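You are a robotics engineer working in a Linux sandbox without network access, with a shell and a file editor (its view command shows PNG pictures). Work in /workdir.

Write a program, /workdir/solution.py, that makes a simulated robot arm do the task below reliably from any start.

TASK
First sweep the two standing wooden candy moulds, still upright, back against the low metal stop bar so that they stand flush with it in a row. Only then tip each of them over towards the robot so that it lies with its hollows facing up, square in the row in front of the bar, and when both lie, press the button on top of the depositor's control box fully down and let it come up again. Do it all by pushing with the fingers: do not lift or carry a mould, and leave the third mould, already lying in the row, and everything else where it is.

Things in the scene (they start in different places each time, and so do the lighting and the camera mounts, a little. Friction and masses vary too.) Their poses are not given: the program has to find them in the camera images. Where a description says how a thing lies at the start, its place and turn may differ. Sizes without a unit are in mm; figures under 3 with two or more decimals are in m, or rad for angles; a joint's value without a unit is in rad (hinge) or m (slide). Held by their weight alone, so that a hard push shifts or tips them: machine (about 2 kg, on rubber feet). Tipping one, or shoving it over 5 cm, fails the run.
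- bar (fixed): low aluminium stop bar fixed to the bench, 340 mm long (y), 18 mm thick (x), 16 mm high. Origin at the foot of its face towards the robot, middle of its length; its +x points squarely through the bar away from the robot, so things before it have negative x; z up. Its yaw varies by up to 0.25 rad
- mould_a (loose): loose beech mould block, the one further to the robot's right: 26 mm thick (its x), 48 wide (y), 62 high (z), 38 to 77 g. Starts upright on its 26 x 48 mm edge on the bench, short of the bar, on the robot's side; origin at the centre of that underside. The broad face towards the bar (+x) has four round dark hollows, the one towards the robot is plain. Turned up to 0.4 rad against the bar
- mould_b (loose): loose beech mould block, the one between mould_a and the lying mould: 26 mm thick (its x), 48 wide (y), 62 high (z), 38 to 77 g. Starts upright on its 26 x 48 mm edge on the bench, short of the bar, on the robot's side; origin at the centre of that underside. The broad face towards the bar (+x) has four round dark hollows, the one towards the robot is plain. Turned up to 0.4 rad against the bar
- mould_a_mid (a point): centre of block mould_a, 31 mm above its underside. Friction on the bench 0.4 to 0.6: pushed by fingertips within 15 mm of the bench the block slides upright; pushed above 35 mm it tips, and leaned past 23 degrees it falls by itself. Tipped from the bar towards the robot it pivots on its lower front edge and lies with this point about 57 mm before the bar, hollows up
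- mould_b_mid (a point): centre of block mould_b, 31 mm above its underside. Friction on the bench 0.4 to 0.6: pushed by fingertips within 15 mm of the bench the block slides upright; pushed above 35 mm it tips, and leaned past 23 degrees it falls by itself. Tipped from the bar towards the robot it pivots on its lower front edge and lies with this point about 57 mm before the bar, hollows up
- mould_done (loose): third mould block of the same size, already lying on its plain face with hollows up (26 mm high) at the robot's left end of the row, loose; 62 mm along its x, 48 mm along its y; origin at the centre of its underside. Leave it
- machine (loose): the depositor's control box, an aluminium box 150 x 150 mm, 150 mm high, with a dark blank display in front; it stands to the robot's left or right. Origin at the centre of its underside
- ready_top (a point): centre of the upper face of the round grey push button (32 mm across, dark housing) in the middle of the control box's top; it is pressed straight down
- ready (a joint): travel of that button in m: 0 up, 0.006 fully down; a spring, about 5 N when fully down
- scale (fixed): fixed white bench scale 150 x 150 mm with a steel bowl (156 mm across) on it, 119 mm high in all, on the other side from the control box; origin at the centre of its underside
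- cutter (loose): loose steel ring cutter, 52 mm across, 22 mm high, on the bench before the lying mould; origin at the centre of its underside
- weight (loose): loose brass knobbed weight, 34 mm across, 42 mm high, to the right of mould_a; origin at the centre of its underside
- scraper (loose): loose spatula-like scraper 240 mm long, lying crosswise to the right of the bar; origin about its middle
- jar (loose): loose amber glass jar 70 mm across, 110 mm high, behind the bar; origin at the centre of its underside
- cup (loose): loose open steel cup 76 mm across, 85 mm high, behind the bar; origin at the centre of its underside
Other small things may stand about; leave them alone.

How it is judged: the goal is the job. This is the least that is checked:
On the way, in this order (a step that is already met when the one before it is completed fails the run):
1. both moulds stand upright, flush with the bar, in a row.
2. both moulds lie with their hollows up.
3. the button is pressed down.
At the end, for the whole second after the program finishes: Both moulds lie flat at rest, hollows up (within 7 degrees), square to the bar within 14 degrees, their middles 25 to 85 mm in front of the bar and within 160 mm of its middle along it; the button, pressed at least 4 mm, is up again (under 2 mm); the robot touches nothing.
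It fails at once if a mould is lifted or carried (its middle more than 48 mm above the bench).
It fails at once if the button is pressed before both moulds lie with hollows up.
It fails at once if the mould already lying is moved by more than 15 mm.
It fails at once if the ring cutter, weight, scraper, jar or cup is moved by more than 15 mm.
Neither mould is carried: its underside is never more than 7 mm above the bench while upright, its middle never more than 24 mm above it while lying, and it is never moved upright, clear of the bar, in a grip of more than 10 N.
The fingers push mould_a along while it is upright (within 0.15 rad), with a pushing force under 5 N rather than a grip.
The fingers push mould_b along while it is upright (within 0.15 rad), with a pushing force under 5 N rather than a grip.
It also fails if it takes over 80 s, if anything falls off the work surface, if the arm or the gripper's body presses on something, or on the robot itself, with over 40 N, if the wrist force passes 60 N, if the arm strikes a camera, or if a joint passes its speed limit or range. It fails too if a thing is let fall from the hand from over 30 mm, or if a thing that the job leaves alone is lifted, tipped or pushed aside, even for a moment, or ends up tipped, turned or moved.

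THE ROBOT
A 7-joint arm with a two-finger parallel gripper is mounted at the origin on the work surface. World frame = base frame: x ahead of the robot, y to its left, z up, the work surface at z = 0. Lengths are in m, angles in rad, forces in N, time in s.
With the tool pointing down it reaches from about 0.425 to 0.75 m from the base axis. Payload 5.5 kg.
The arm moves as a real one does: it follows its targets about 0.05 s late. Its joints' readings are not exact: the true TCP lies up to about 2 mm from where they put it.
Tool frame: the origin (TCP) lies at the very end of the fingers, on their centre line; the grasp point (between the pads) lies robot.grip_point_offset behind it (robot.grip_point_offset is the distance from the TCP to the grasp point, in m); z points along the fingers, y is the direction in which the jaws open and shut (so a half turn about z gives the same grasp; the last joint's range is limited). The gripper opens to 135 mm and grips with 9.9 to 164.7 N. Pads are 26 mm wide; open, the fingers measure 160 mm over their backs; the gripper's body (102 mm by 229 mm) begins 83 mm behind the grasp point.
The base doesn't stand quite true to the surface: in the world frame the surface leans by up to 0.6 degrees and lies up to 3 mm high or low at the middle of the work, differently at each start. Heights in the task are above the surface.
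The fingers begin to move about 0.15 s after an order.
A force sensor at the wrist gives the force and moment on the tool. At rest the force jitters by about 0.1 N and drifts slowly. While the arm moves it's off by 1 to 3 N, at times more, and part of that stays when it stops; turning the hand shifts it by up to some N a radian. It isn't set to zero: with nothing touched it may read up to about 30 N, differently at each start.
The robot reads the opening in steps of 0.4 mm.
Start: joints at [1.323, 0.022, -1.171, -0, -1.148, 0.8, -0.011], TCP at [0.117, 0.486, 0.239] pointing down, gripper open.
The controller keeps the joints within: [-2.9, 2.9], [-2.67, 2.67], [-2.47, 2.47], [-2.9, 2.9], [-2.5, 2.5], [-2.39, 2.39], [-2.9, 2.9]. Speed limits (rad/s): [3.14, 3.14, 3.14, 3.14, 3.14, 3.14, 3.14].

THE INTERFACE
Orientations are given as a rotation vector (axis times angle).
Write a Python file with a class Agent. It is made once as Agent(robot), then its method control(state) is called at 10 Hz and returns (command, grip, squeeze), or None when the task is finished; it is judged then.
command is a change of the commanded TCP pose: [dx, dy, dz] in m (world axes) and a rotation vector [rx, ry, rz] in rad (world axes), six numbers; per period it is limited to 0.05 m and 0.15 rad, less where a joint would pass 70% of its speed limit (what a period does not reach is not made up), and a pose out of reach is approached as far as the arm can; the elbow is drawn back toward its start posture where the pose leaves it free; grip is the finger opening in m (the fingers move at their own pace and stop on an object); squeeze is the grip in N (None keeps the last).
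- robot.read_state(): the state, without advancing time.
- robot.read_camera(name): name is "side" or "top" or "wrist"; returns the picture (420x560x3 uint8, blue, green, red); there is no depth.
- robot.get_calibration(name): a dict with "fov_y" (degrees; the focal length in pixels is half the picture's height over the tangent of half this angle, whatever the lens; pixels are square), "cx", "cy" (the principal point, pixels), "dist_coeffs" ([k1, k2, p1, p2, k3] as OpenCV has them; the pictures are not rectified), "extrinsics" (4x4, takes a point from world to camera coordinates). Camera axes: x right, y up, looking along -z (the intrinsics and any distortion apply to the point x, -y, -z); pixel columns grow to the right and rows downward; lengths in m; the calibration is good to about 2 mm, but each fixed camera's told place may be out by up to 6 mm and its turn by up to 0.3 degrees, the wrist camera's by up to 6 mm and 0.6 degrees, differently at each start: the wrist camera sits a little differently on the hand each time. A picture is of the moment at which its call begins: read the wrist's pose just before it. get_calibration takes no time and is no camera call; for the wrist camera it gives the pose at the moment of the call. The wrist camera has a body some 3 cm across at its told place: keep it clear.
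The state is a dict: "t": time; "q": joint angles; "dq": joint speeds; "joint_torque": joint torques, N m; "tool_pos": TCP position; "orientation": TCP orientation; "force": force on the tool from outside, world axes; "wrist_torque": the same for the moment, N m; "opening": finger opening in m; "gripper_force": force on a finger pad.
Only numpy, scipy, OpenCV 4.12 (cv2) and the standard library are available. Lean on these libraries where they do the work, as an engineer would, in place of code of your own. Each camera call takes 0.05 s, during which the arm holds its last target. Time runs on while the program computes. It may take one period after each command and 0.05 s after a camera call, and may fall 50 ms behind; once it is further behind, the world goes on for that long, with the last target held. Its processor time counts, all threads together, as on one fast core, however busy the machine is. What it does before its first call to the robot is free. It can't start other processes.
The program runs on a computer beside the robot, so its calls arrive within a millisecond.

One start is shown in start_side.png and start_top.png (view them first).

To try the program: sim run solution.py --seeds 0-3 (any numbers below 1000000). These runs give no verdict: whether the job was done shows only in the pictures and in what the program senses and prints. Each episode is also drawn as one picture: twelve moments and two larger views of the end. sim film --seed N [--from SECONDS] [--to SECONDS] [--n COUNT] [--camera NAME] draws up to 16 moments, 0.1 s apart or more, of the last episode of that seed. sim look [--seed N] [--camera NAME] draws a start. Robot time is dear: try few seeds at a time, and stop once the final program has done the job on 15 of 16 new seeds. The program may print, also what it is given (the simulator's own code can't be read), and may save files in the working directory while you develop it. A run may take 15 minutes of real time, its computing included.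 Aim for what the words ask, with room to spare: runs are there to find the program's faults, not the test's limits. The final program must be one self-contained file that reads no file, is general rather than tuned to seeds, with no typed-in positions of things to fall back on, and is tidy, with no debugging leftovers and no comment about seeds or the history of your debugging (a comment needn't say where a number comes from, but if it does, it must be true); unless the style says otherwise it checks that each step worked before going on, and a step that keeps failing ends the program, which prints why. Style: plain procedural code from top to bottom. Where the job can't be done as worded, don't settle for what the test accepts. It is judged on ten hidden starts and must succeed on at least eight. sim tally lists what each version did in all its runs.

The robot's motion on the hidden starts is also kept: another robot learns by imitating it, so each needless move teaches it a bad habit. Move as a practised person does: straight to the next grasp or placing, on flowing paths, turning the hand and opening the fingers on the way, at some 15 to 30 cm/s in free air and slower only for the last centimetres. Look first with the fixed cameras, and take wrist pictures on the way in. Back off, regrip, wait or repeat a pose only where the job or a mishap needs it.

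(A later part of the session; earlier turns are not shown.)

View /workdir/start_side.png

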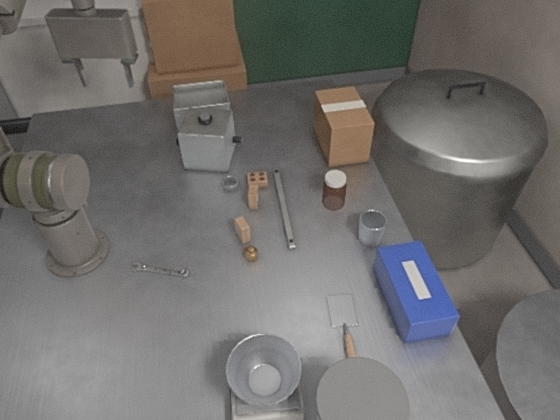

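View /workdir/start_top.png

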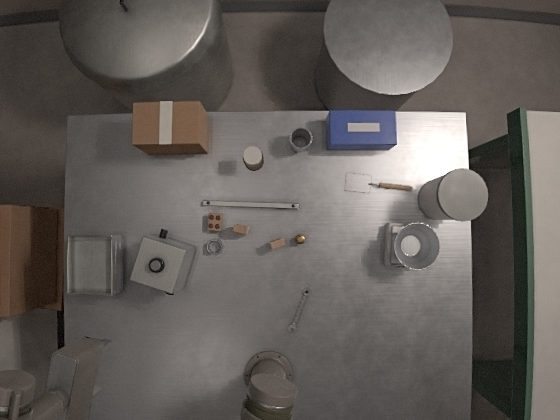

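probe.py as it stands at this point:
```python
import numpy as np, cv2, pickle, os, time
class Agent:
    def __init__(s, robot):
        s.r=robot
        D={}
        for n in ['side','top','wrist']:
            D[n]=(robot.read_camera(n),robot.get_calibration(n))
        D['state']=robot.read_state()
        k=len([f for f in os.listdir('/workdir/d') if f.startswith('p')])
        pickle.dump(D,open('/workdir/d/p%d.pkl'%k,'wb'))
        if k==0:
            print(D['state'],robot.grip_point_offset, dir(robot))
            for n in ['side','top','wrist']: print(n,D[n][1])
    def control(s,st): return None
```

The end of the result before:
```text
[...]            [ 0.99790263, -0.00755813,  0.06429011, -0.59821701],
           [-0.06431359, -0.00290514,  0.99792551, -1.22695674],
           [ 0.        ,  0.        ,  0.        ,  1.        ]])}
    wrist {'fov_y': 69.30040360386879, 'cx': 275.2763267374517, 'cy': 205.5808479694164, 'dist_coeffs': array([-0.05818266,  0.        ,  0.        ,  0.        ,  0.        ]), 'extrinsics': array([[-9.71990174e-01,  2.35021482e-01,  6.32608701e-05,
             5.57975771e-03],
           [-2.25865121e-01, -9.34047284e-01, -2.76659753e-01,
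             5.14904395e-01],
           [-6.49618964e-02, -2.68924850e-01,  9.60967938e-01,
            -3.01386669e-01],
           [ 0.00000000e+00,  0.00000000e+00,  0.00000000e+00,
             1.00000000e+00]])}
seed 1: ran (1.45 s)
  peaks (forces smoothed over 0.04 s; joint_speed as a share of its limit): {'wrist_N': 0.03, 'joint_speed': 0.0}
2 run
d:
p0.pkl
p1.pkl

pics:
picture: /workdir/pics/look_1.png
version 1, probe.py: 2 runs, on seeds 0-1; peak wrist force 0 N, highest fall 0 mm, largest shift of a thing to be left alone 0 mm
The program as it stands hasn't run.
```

```bash
cd /workdir; sim run probe.py --seeds 2-11 | grep -v peaks; cat > v.py <<'E'
import pickle,cv2,numpy as np
ims=[]
for k in range(12):
    D=pickle.load(open(f'd/p{k}.pkl','rb')); ims.append(D)
    for n in ['side','top','wrist']:
        c=D[n][1];E=c['extrinsics'];print(k,n,np.round(-E[:3,:3].T@E[:3,3],3),round(c['fov_y'],1),c['dist_coeffs'][0].round(3),end=' | ')
    print()
for n in ['side','top']:
    cv2.imwrite(f'{n}s.png',np.vstack([np.hstack([ims[r*3+c][n][0] for c in range(3)]) for r in range(4)]))
cv2.imwrite('w.png',ims[0]['wrist'][0])
from scipy.spatial.transform import Rotation as R
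for D in ims[:4]:
    s=D['state'];E=D['wrist'][1]['extrinsics'];Rt=R.from_rotvec(s['orientation']).as_matrix()
    print(Rt.T@(-E[:3,:3].T@E[:3,3]-s['tool_pos']),'\n',(Rt.T@E[:3,:3].T).round(3))
print(Rt)
E
python3 v.py
```

View /workdir/tops.png

View /workdir/sides.png

View /workdir/w.png

```text
seed 2: ran (1.45 s)
seed 3: ran (1.45 s)
seed 4: ran (1.45 s)
seed 5: ran (1.45 s)
seed 6: ran (1.45 s)
seed 7: ran (1.45 s)
seed 8: ran (1.45 s)
seed 9: ran (1.45 s)
seed 10: ran (1.45 s)
seed 11: ran (1.45 s)
10 run
0 side [ 0.406 -0.937  1.015] 48.3 0.009 | 0 top [ 0.518 -0.055  1.263] 61.3 -0.09 | 0 wrist [0.102 0.399 0.432] 69.3 -0.058 | 
1 side [ 0.414 -0.916  1.034] 48.3 0.009 | 1 top [ 0.511 -0.036  1.282] 61.3 -0.09 | 1 wrist [0.102 0.399 0.432] 69.3 -0.058 | 
2 side [ 0.4   -0.92   1.047] 48.3 0.009 | 2 top [ 0.509 -0.029  1.286] 61.3 -0.09 | 2 wrist [0.102 0.399 0.432] 69.3 -0.058 | 
3 side [ 0.375 -0.91   1.011] 48.3 0.009 | 3 top [ 0.512 -0.041  1.284] 61.3 -0.09 | 3 wrist [0.102 0.399 0.432] 69.3 -0.058 | 
4 side [ 0.389 -0.929  1.029] 48.3 0.009 | 4 top [ 0.51  -0.036  1.271] 61.3 -0.09 | 4 wrist [0.102 0.399 0.432] 69.3 -0.058 | 
5 side [ 0.427 -0.942  1.052] 48.3 0.009 | 5 top [ 0.509 -0.048  1.288] 61.3 -0.09 | 5 wrist [0.102 0.399 0.432] 69.3 -0.058 | 
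6 side [ 0.413 -0.933  1.033] 48.3 0.009 | 6 top [ 0.546 -0.053  1.277] 61.3 -0.09 | 6 wrist [0.102 0.399 0.432] 69.3 -0.058 | 
7 side [ 0.383 -0.944  1.031] 48.3 0.009 | 7 top [ 0.491 -0.057  1.266] 61.3 -0.09 | 7 wrist [0.102 0.399 0.432] 69.3 -0.058 | 
8 side [ 0.424 -0.929  1.057] 48.3 0.009 | 8 top [ 0.536 -0.028  1.277] 61.3 -0.09 | 8 wrist [0.102 0.399 0.432] 69.3 -0.058 | 
9 side [ 0.426 -0.911  1.044] 48.3 0.009 | 9 top [ 0.519 -0.033  1.286] 61.3 -0.09 | 9 wrist [0.102 0.399 0.432] 69.3 -0.058 | 
10 side [ 0.43  -0.916  1.056] 48.3 0.009 | 10 top [ 0.546 -0.052  1.293] 61.3 -0.09 | 10 wrist [0.102 0.399 0.432] 69.3 -0.058 | 
11 side [ 0.409 -0.93   1.06 ] 48.3 0.009 | 11 top [ 0.502 -0.041  1.289] 61.3 -0.09 | 11 wrist [0.102 0.399 0.432] 69.3 -0.058 | 
[ 0.08847056 -0.00580582 -0.19400079] 
 [[-0.     0.961  0.278]
 [ 1.     0.     0.   ]
 [ 0.     0.278 -0.961]]
[ 0.08846999 -0.00580286 -0.19399737] 
 [[-0.     0.961  0.278]
 [ 1.     0.     0.   ]
 [ 0.     0.278 -0.961]]
[ 0.088473   -0.00580844 -0.19399463] 
 [[-0.     0.961  0.278]
 [ 1.     0.     0.   ]
 [ 0.     0.278 -0.961]]
[ 0.08847411 -0.00580555 -0.19400281] 
 [[-0.     0.961  0.278]
 [ 1.     0.     0.   ]
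 [ 0.     0.278 -0.961]]
[[-2.34565550e-01 -9.72100231e-01 -3.79037564e-04]
 [-9.72099432e-01  2.34565844e-01 -1.24845677e-03]
 [ 1.30253438e-03  7.56172520e-05 -9.99999149e-01]]
```

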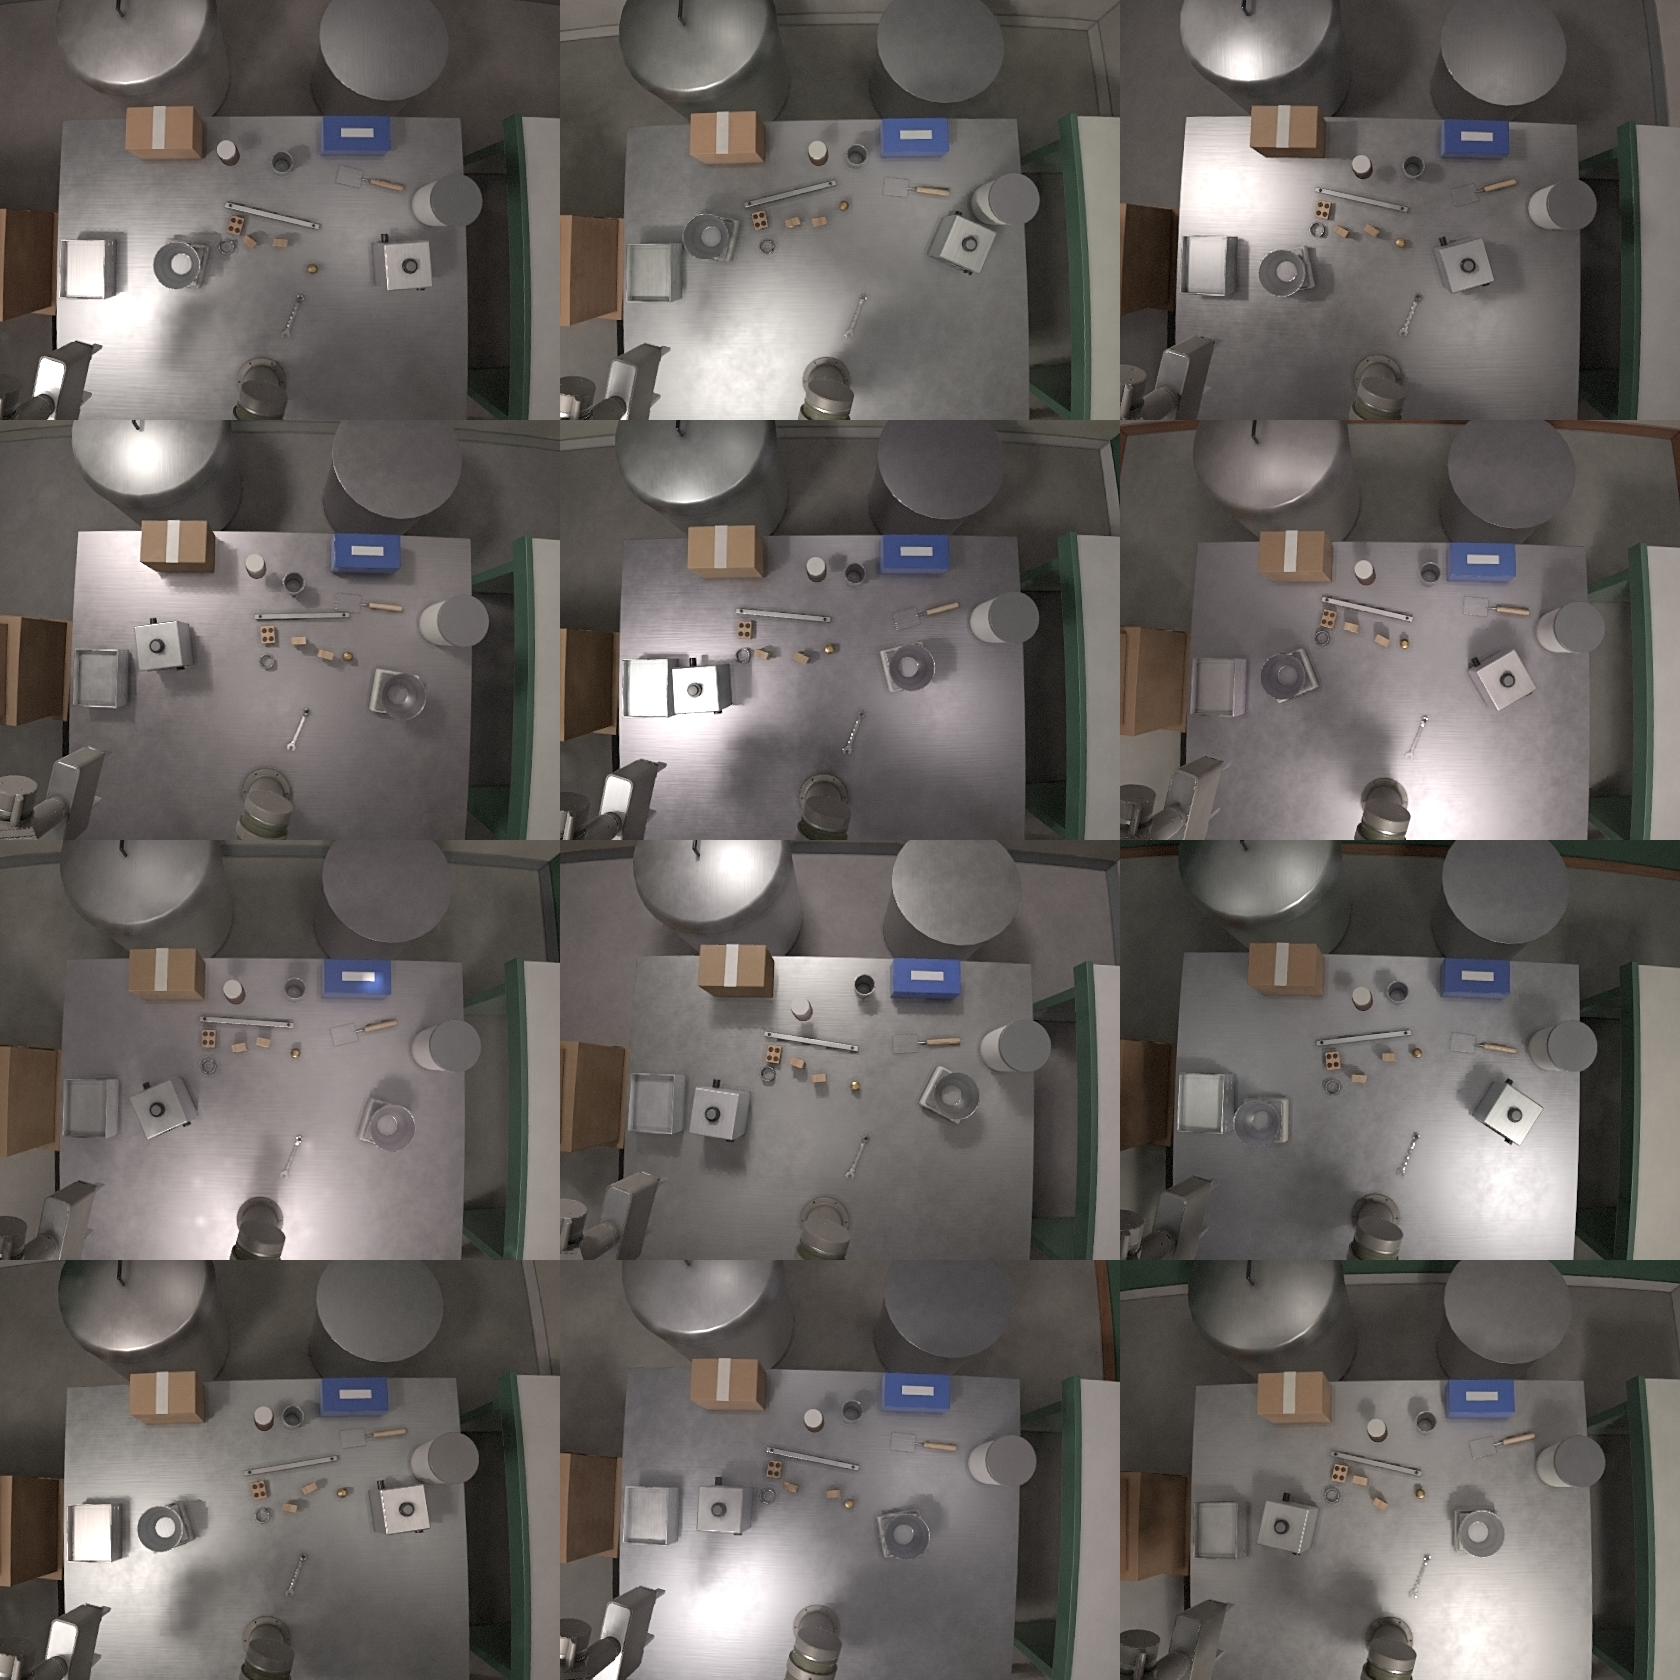

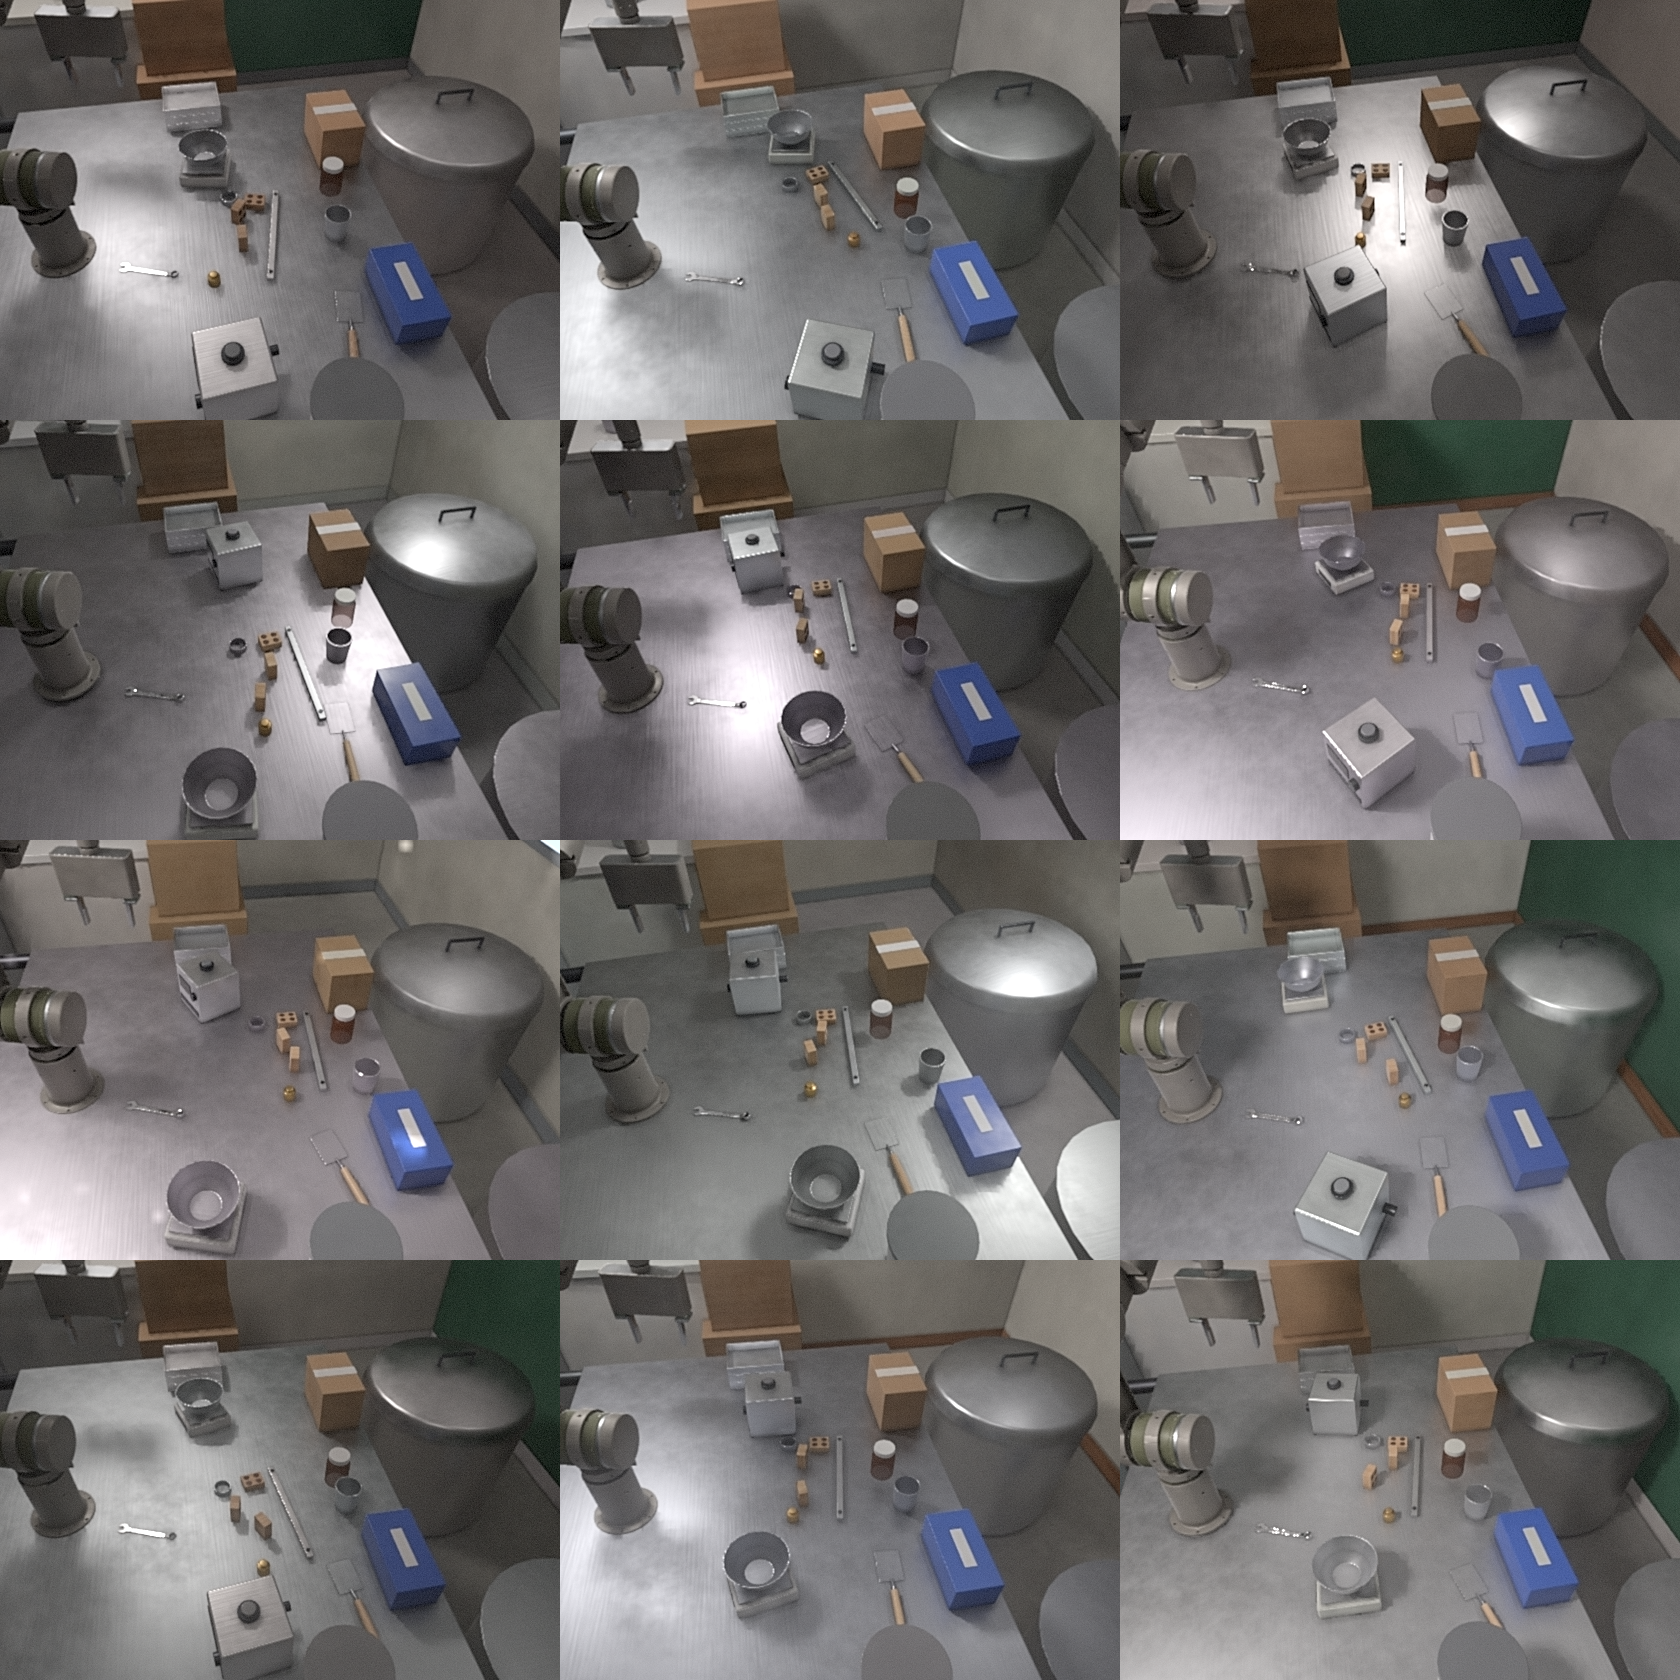

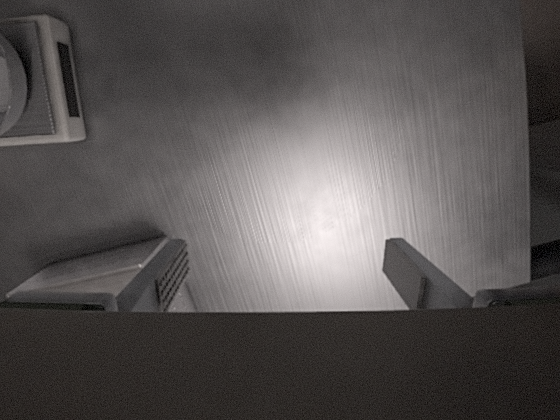

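```bash
cd /workdir; cat > lib.py <<'E'
import pickle,cv2,numpy as np
from scipy.spatial.transform import Rotation as R
def proj(c,P):
    E=c['extrinsics'];Q=P@E[:3,:3].T+E[:3,3]
    x=Q[...,0]/-Q[...,2];y=Q[...,1]/Q[...,2];f=210/np.tan(np.radians(c['fov_y'])/2)
    k=1+c['dist_coeffs'][0]*(x*x+y*y)
    return np.stack([c['cx']+f*x*k,c['cy']+f*y*k],-1)
def rect(im,c,z,x0,x1,y0,y1,res):
    X,Y=np.meshgrid(np.arange(x1,x0,-res),np.arange(y1,y0,-res),indexing='ij')
    u=proj(c,np.stack([X,Y,X*0+z],-1)).astype('f4')
    return cv2.remap(im,u[...,0],u[...,1],cv2.INTER_CUBIC)
def grid(L,n):
    L=list(L)
    while len(L)%n: L.append(L[0]*0)
    return np.vstack([np.hstack(L[i:i+n]) for i in range(0,len(L),n)])
P=[pickle.load(open(f'/workdir/d/p{k}.pkl','rb')) for k in range(12)]
E
python3 -c "
from lib import *
cv2.imwrite('a.png',grid([rect(*D['top'],.03,.35,.8,-.3,.3,.001) for D in P],3))
cv2.imwrite('b.png',grid([cv2.resize(np.uint8(255*(np.hstack([D['wrist'][0][215:335,90:220],D['wrist'][0][215:335,360:490]])/255)**.6),None,fx=2.4,fy=2.4,interpolation=cv2.INTER_CUBIC) for D in P],3))
"
```

View /workdir/a.png

View /workdir/b.png

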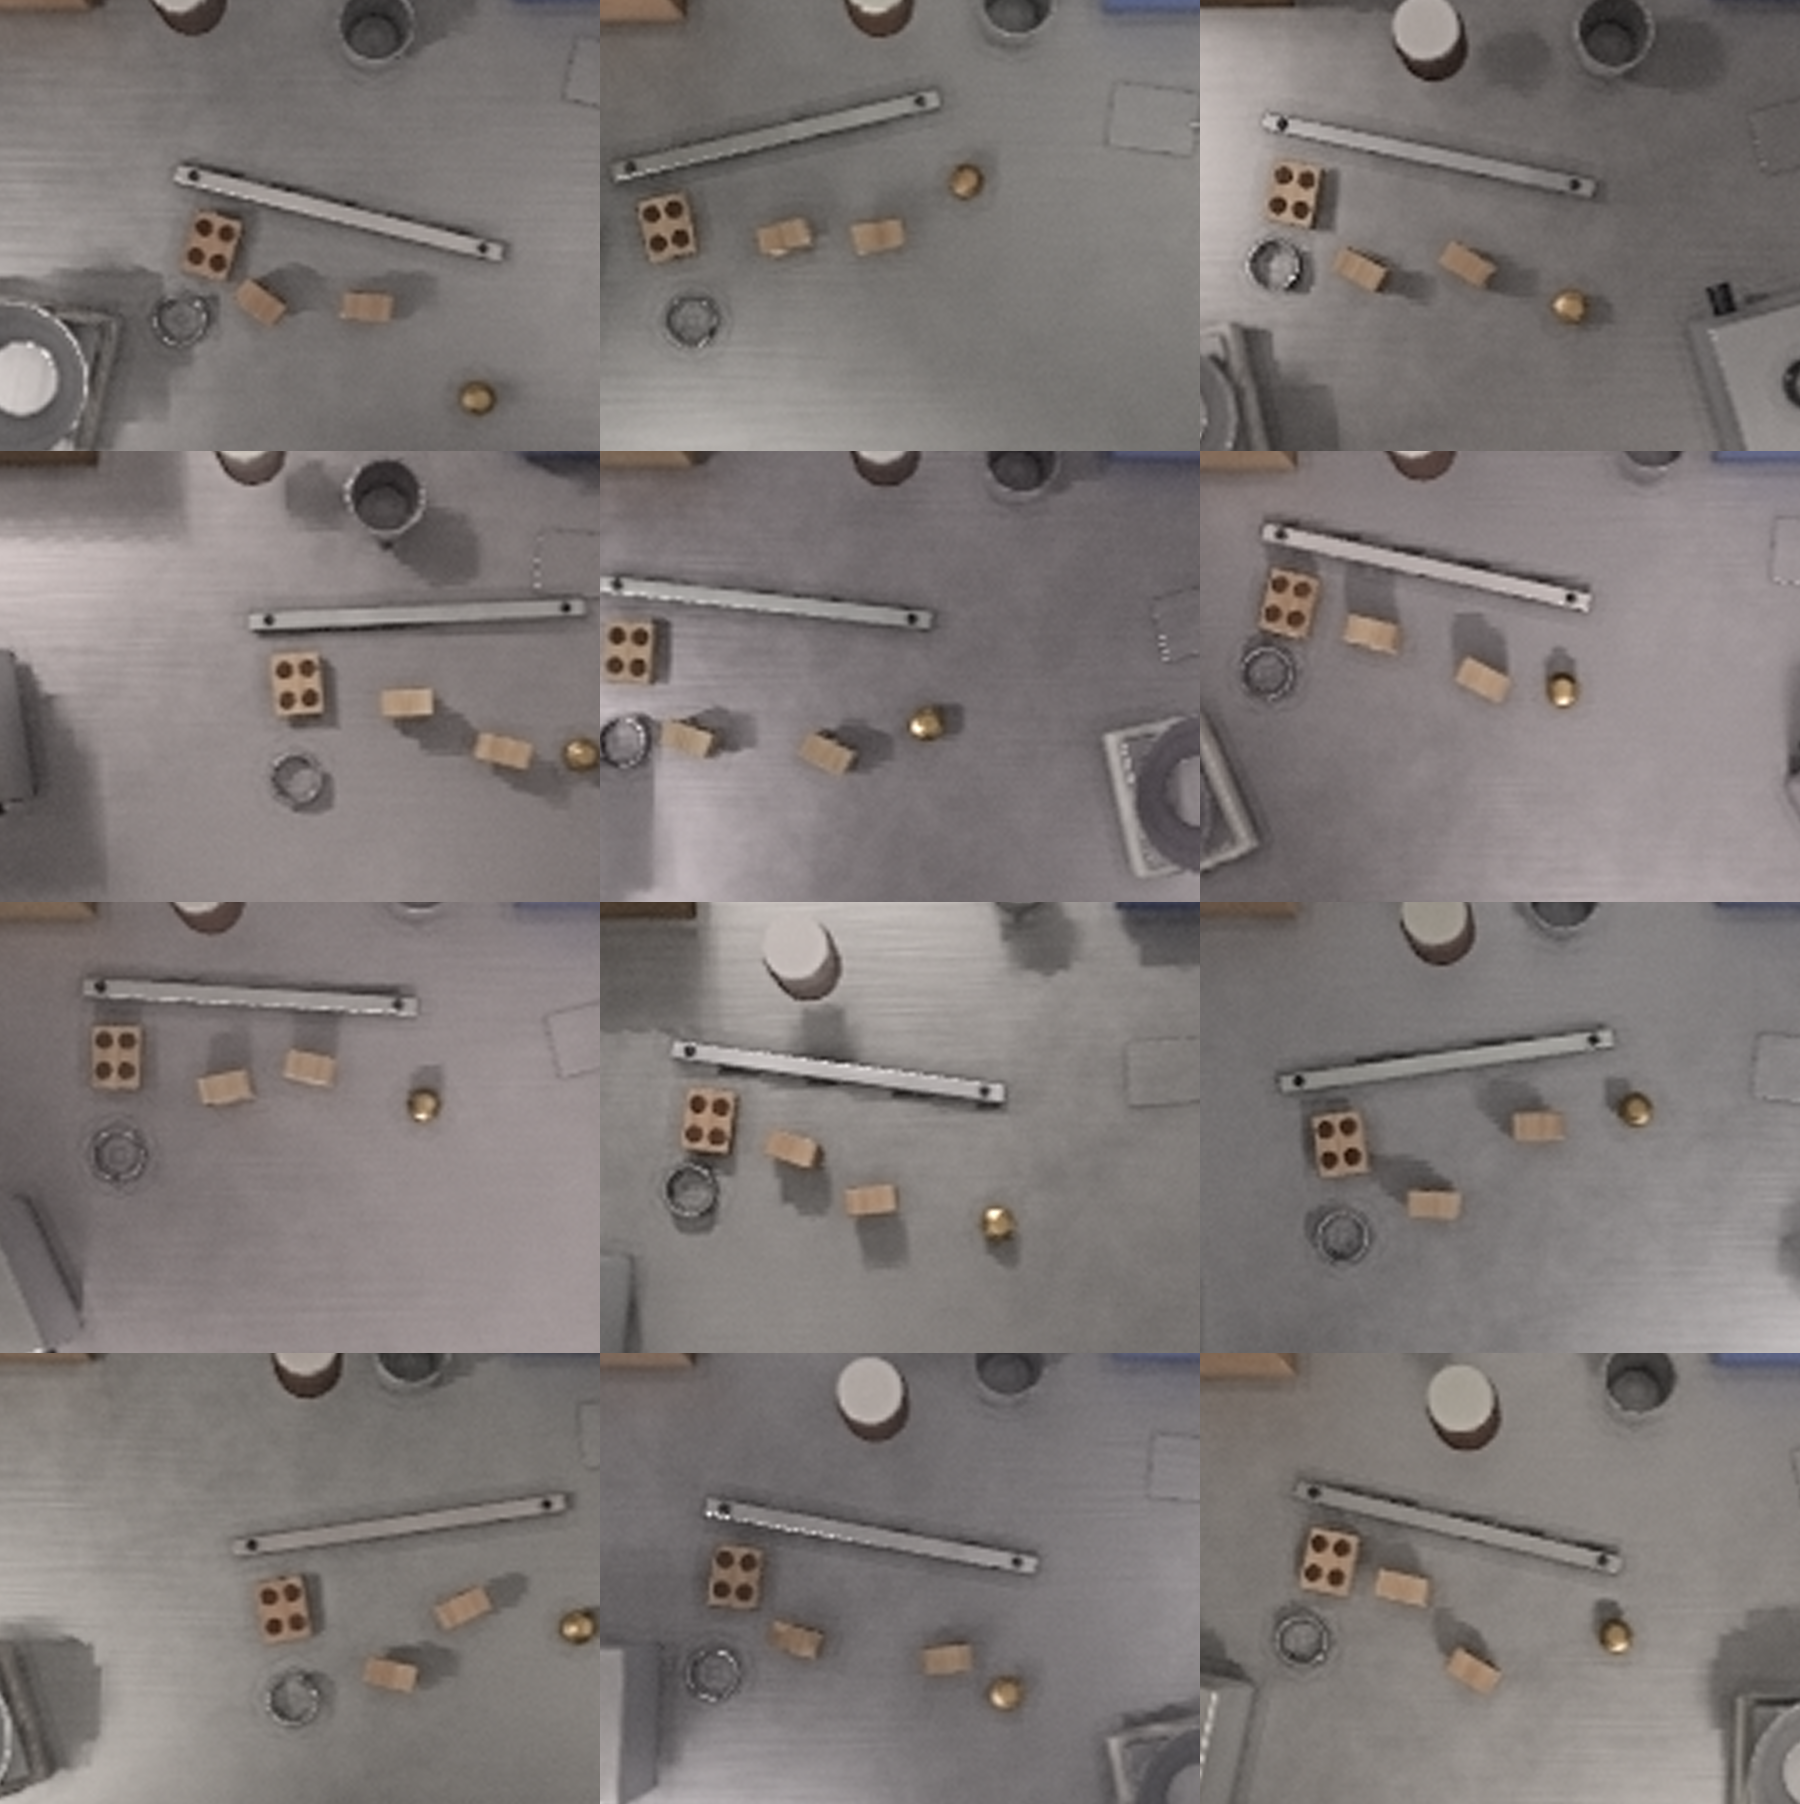

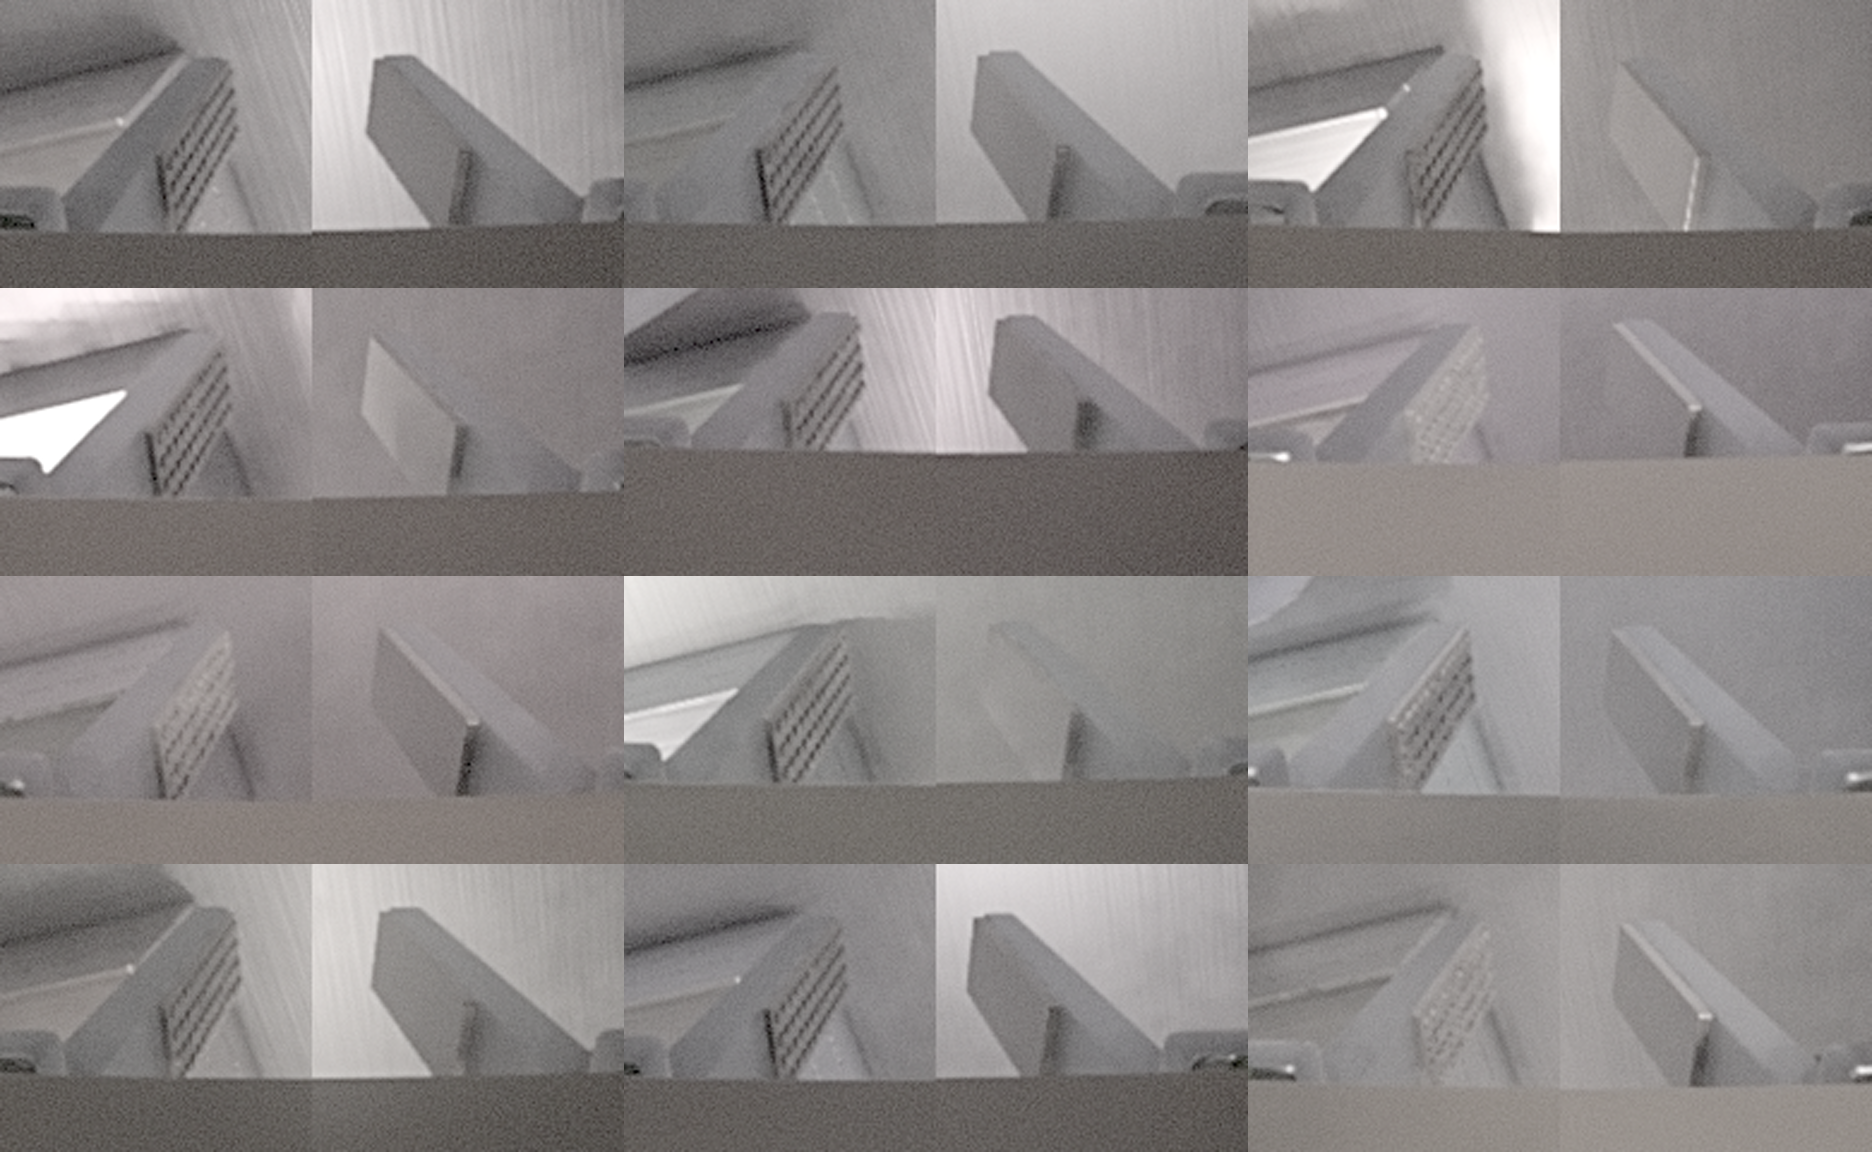

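```bash
cd /workdir; python3 -c "
from lib import *
L=[]
for D in P:
    im=rect(*D['top'],.03,.3,.85,-.45,.45,.002).astype('f4')
    im=cv2.GaussianBlur(im,(0,0),.8)
    im/=np.median(im/im.mean(2,keepdims=True),(0,1))
    b,g,r=cv2.split(im+4)
    L.append(np.uint8(np.clip(np.dstack([(r-b)/(r+b)*600]*3),0,255)))
    s=(r-b)/(r+b); n,lab,st,c=cv2.connectedComponentsWithStats(np.uint8(s>.11))
    print([(int(st[i,4]*4),round(float(np.median(s[lab==i])),2),round(float(np.median(((g-b)/(r-b+1e-3))[lab==i])),2)) for i in range(1,n) if 100<st[i,4]<1200])
cv2.imwrite('a.png',grid(L,4))
cv2.imwrite('b.png',grid([rect(*D['top'],.16,.2,.75,-.65,.65,.002) for D in P],3))
cv2.imwrite('c.png',np.hstack([cv2.resize(P[0]['side'][0][310:400,185:285],None,fx=6,fy=6,interpolation=cv2.INTER_CUBIC),cv2.resize(P[4]['side'][0][0:90,20:120],None,fx=6,fy=6,interpolation=cv2.INTER_CUBIC)]))
"; python3 -c "import cv2;print(cv2.imread('pics/look_1.png').shape)"; time sim look --seed 100 --camera top
```

View /workdir/a.png

View /workdir/b.png

View /workdir/c.png

```text
[(780, 0.12, 0.46), (2440, 0.16, 0.41), (1184, 0.15, 0.44), (864, 0.14, 0.46), (936, 0.18, 0.59)]
[(1096, 0.15, 0.34), (1736, 0.12, 0.51), (932, 0.18, 0.52), (2124, 0.15, 0.46), (1024, 0.14, 0.49), (1040, 0.14, 0.5)]
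[(668, 0.12, 0.28), (1304, 0.12, 0.52), (2036, 0.15, 0.47), (1176, 0.14, 0.49), (1184, 0.13, 0.52), (992, 0.17, 0.57)]
[(404, 0.12, 0.56), (1764, 0.16, 0.51), (528, 0.13, 0.6), (908, 0.13, 0.57), (984, 0.17, 0.62)]
[(2132, 0.15, 0.55), (892, 0.18, 0.66), (512, 0.13, 0.65), (904, 0.14, 0.62)]
[(572, 0.12, 0.29), (588, 0.12, 0.57), (2688, 0.16, 0.5), (944, 0.13, 0.58), (744, 0.13, 0.58), (780, 0.18, 0.63)]
[(1696, 0.15, 0.5), (508, 0.13, 0.57), (504, 0.12, 0.58), (664, 0.15, 0.63)]
[(1588, 0.13, 0.48), (2368, 0.16, 0.42), (1164, 0.14, 0.47), (896, 0.13, 0.47), (804, 0.17, 0.61)]
[(628, 0.12, 0.5), (840, 0.2, 0.6), (976, 0.14, 0.5), (2304, 0.16, 0.45), (976, 0.13, 0.51)]
[(864, 0.12, 0.31), (2296, 0.16, 0.39), (888, 0.13, 0.44), (1016, 0.17, 0.59), (916, 0.14, 0.44)]
[(1252, 0.12, 0.53), (2192, 0.16, 0.46), (1120, 0.14, 0.51), (964, 0.13, 0.53), (872, 0.16, 0.58)]
[(752, 0.14, 0.3), (2176, 0.16, 0.44), (1000, 0.13, 0.49), (772, 0.19, 0.59), (1156, 0.14, 0.47)]
(420, 560, 3)
picture: /workdir/pics/look_2.png

real	0m1.642s
user	0m0.031s
sys	0m0.000s
```

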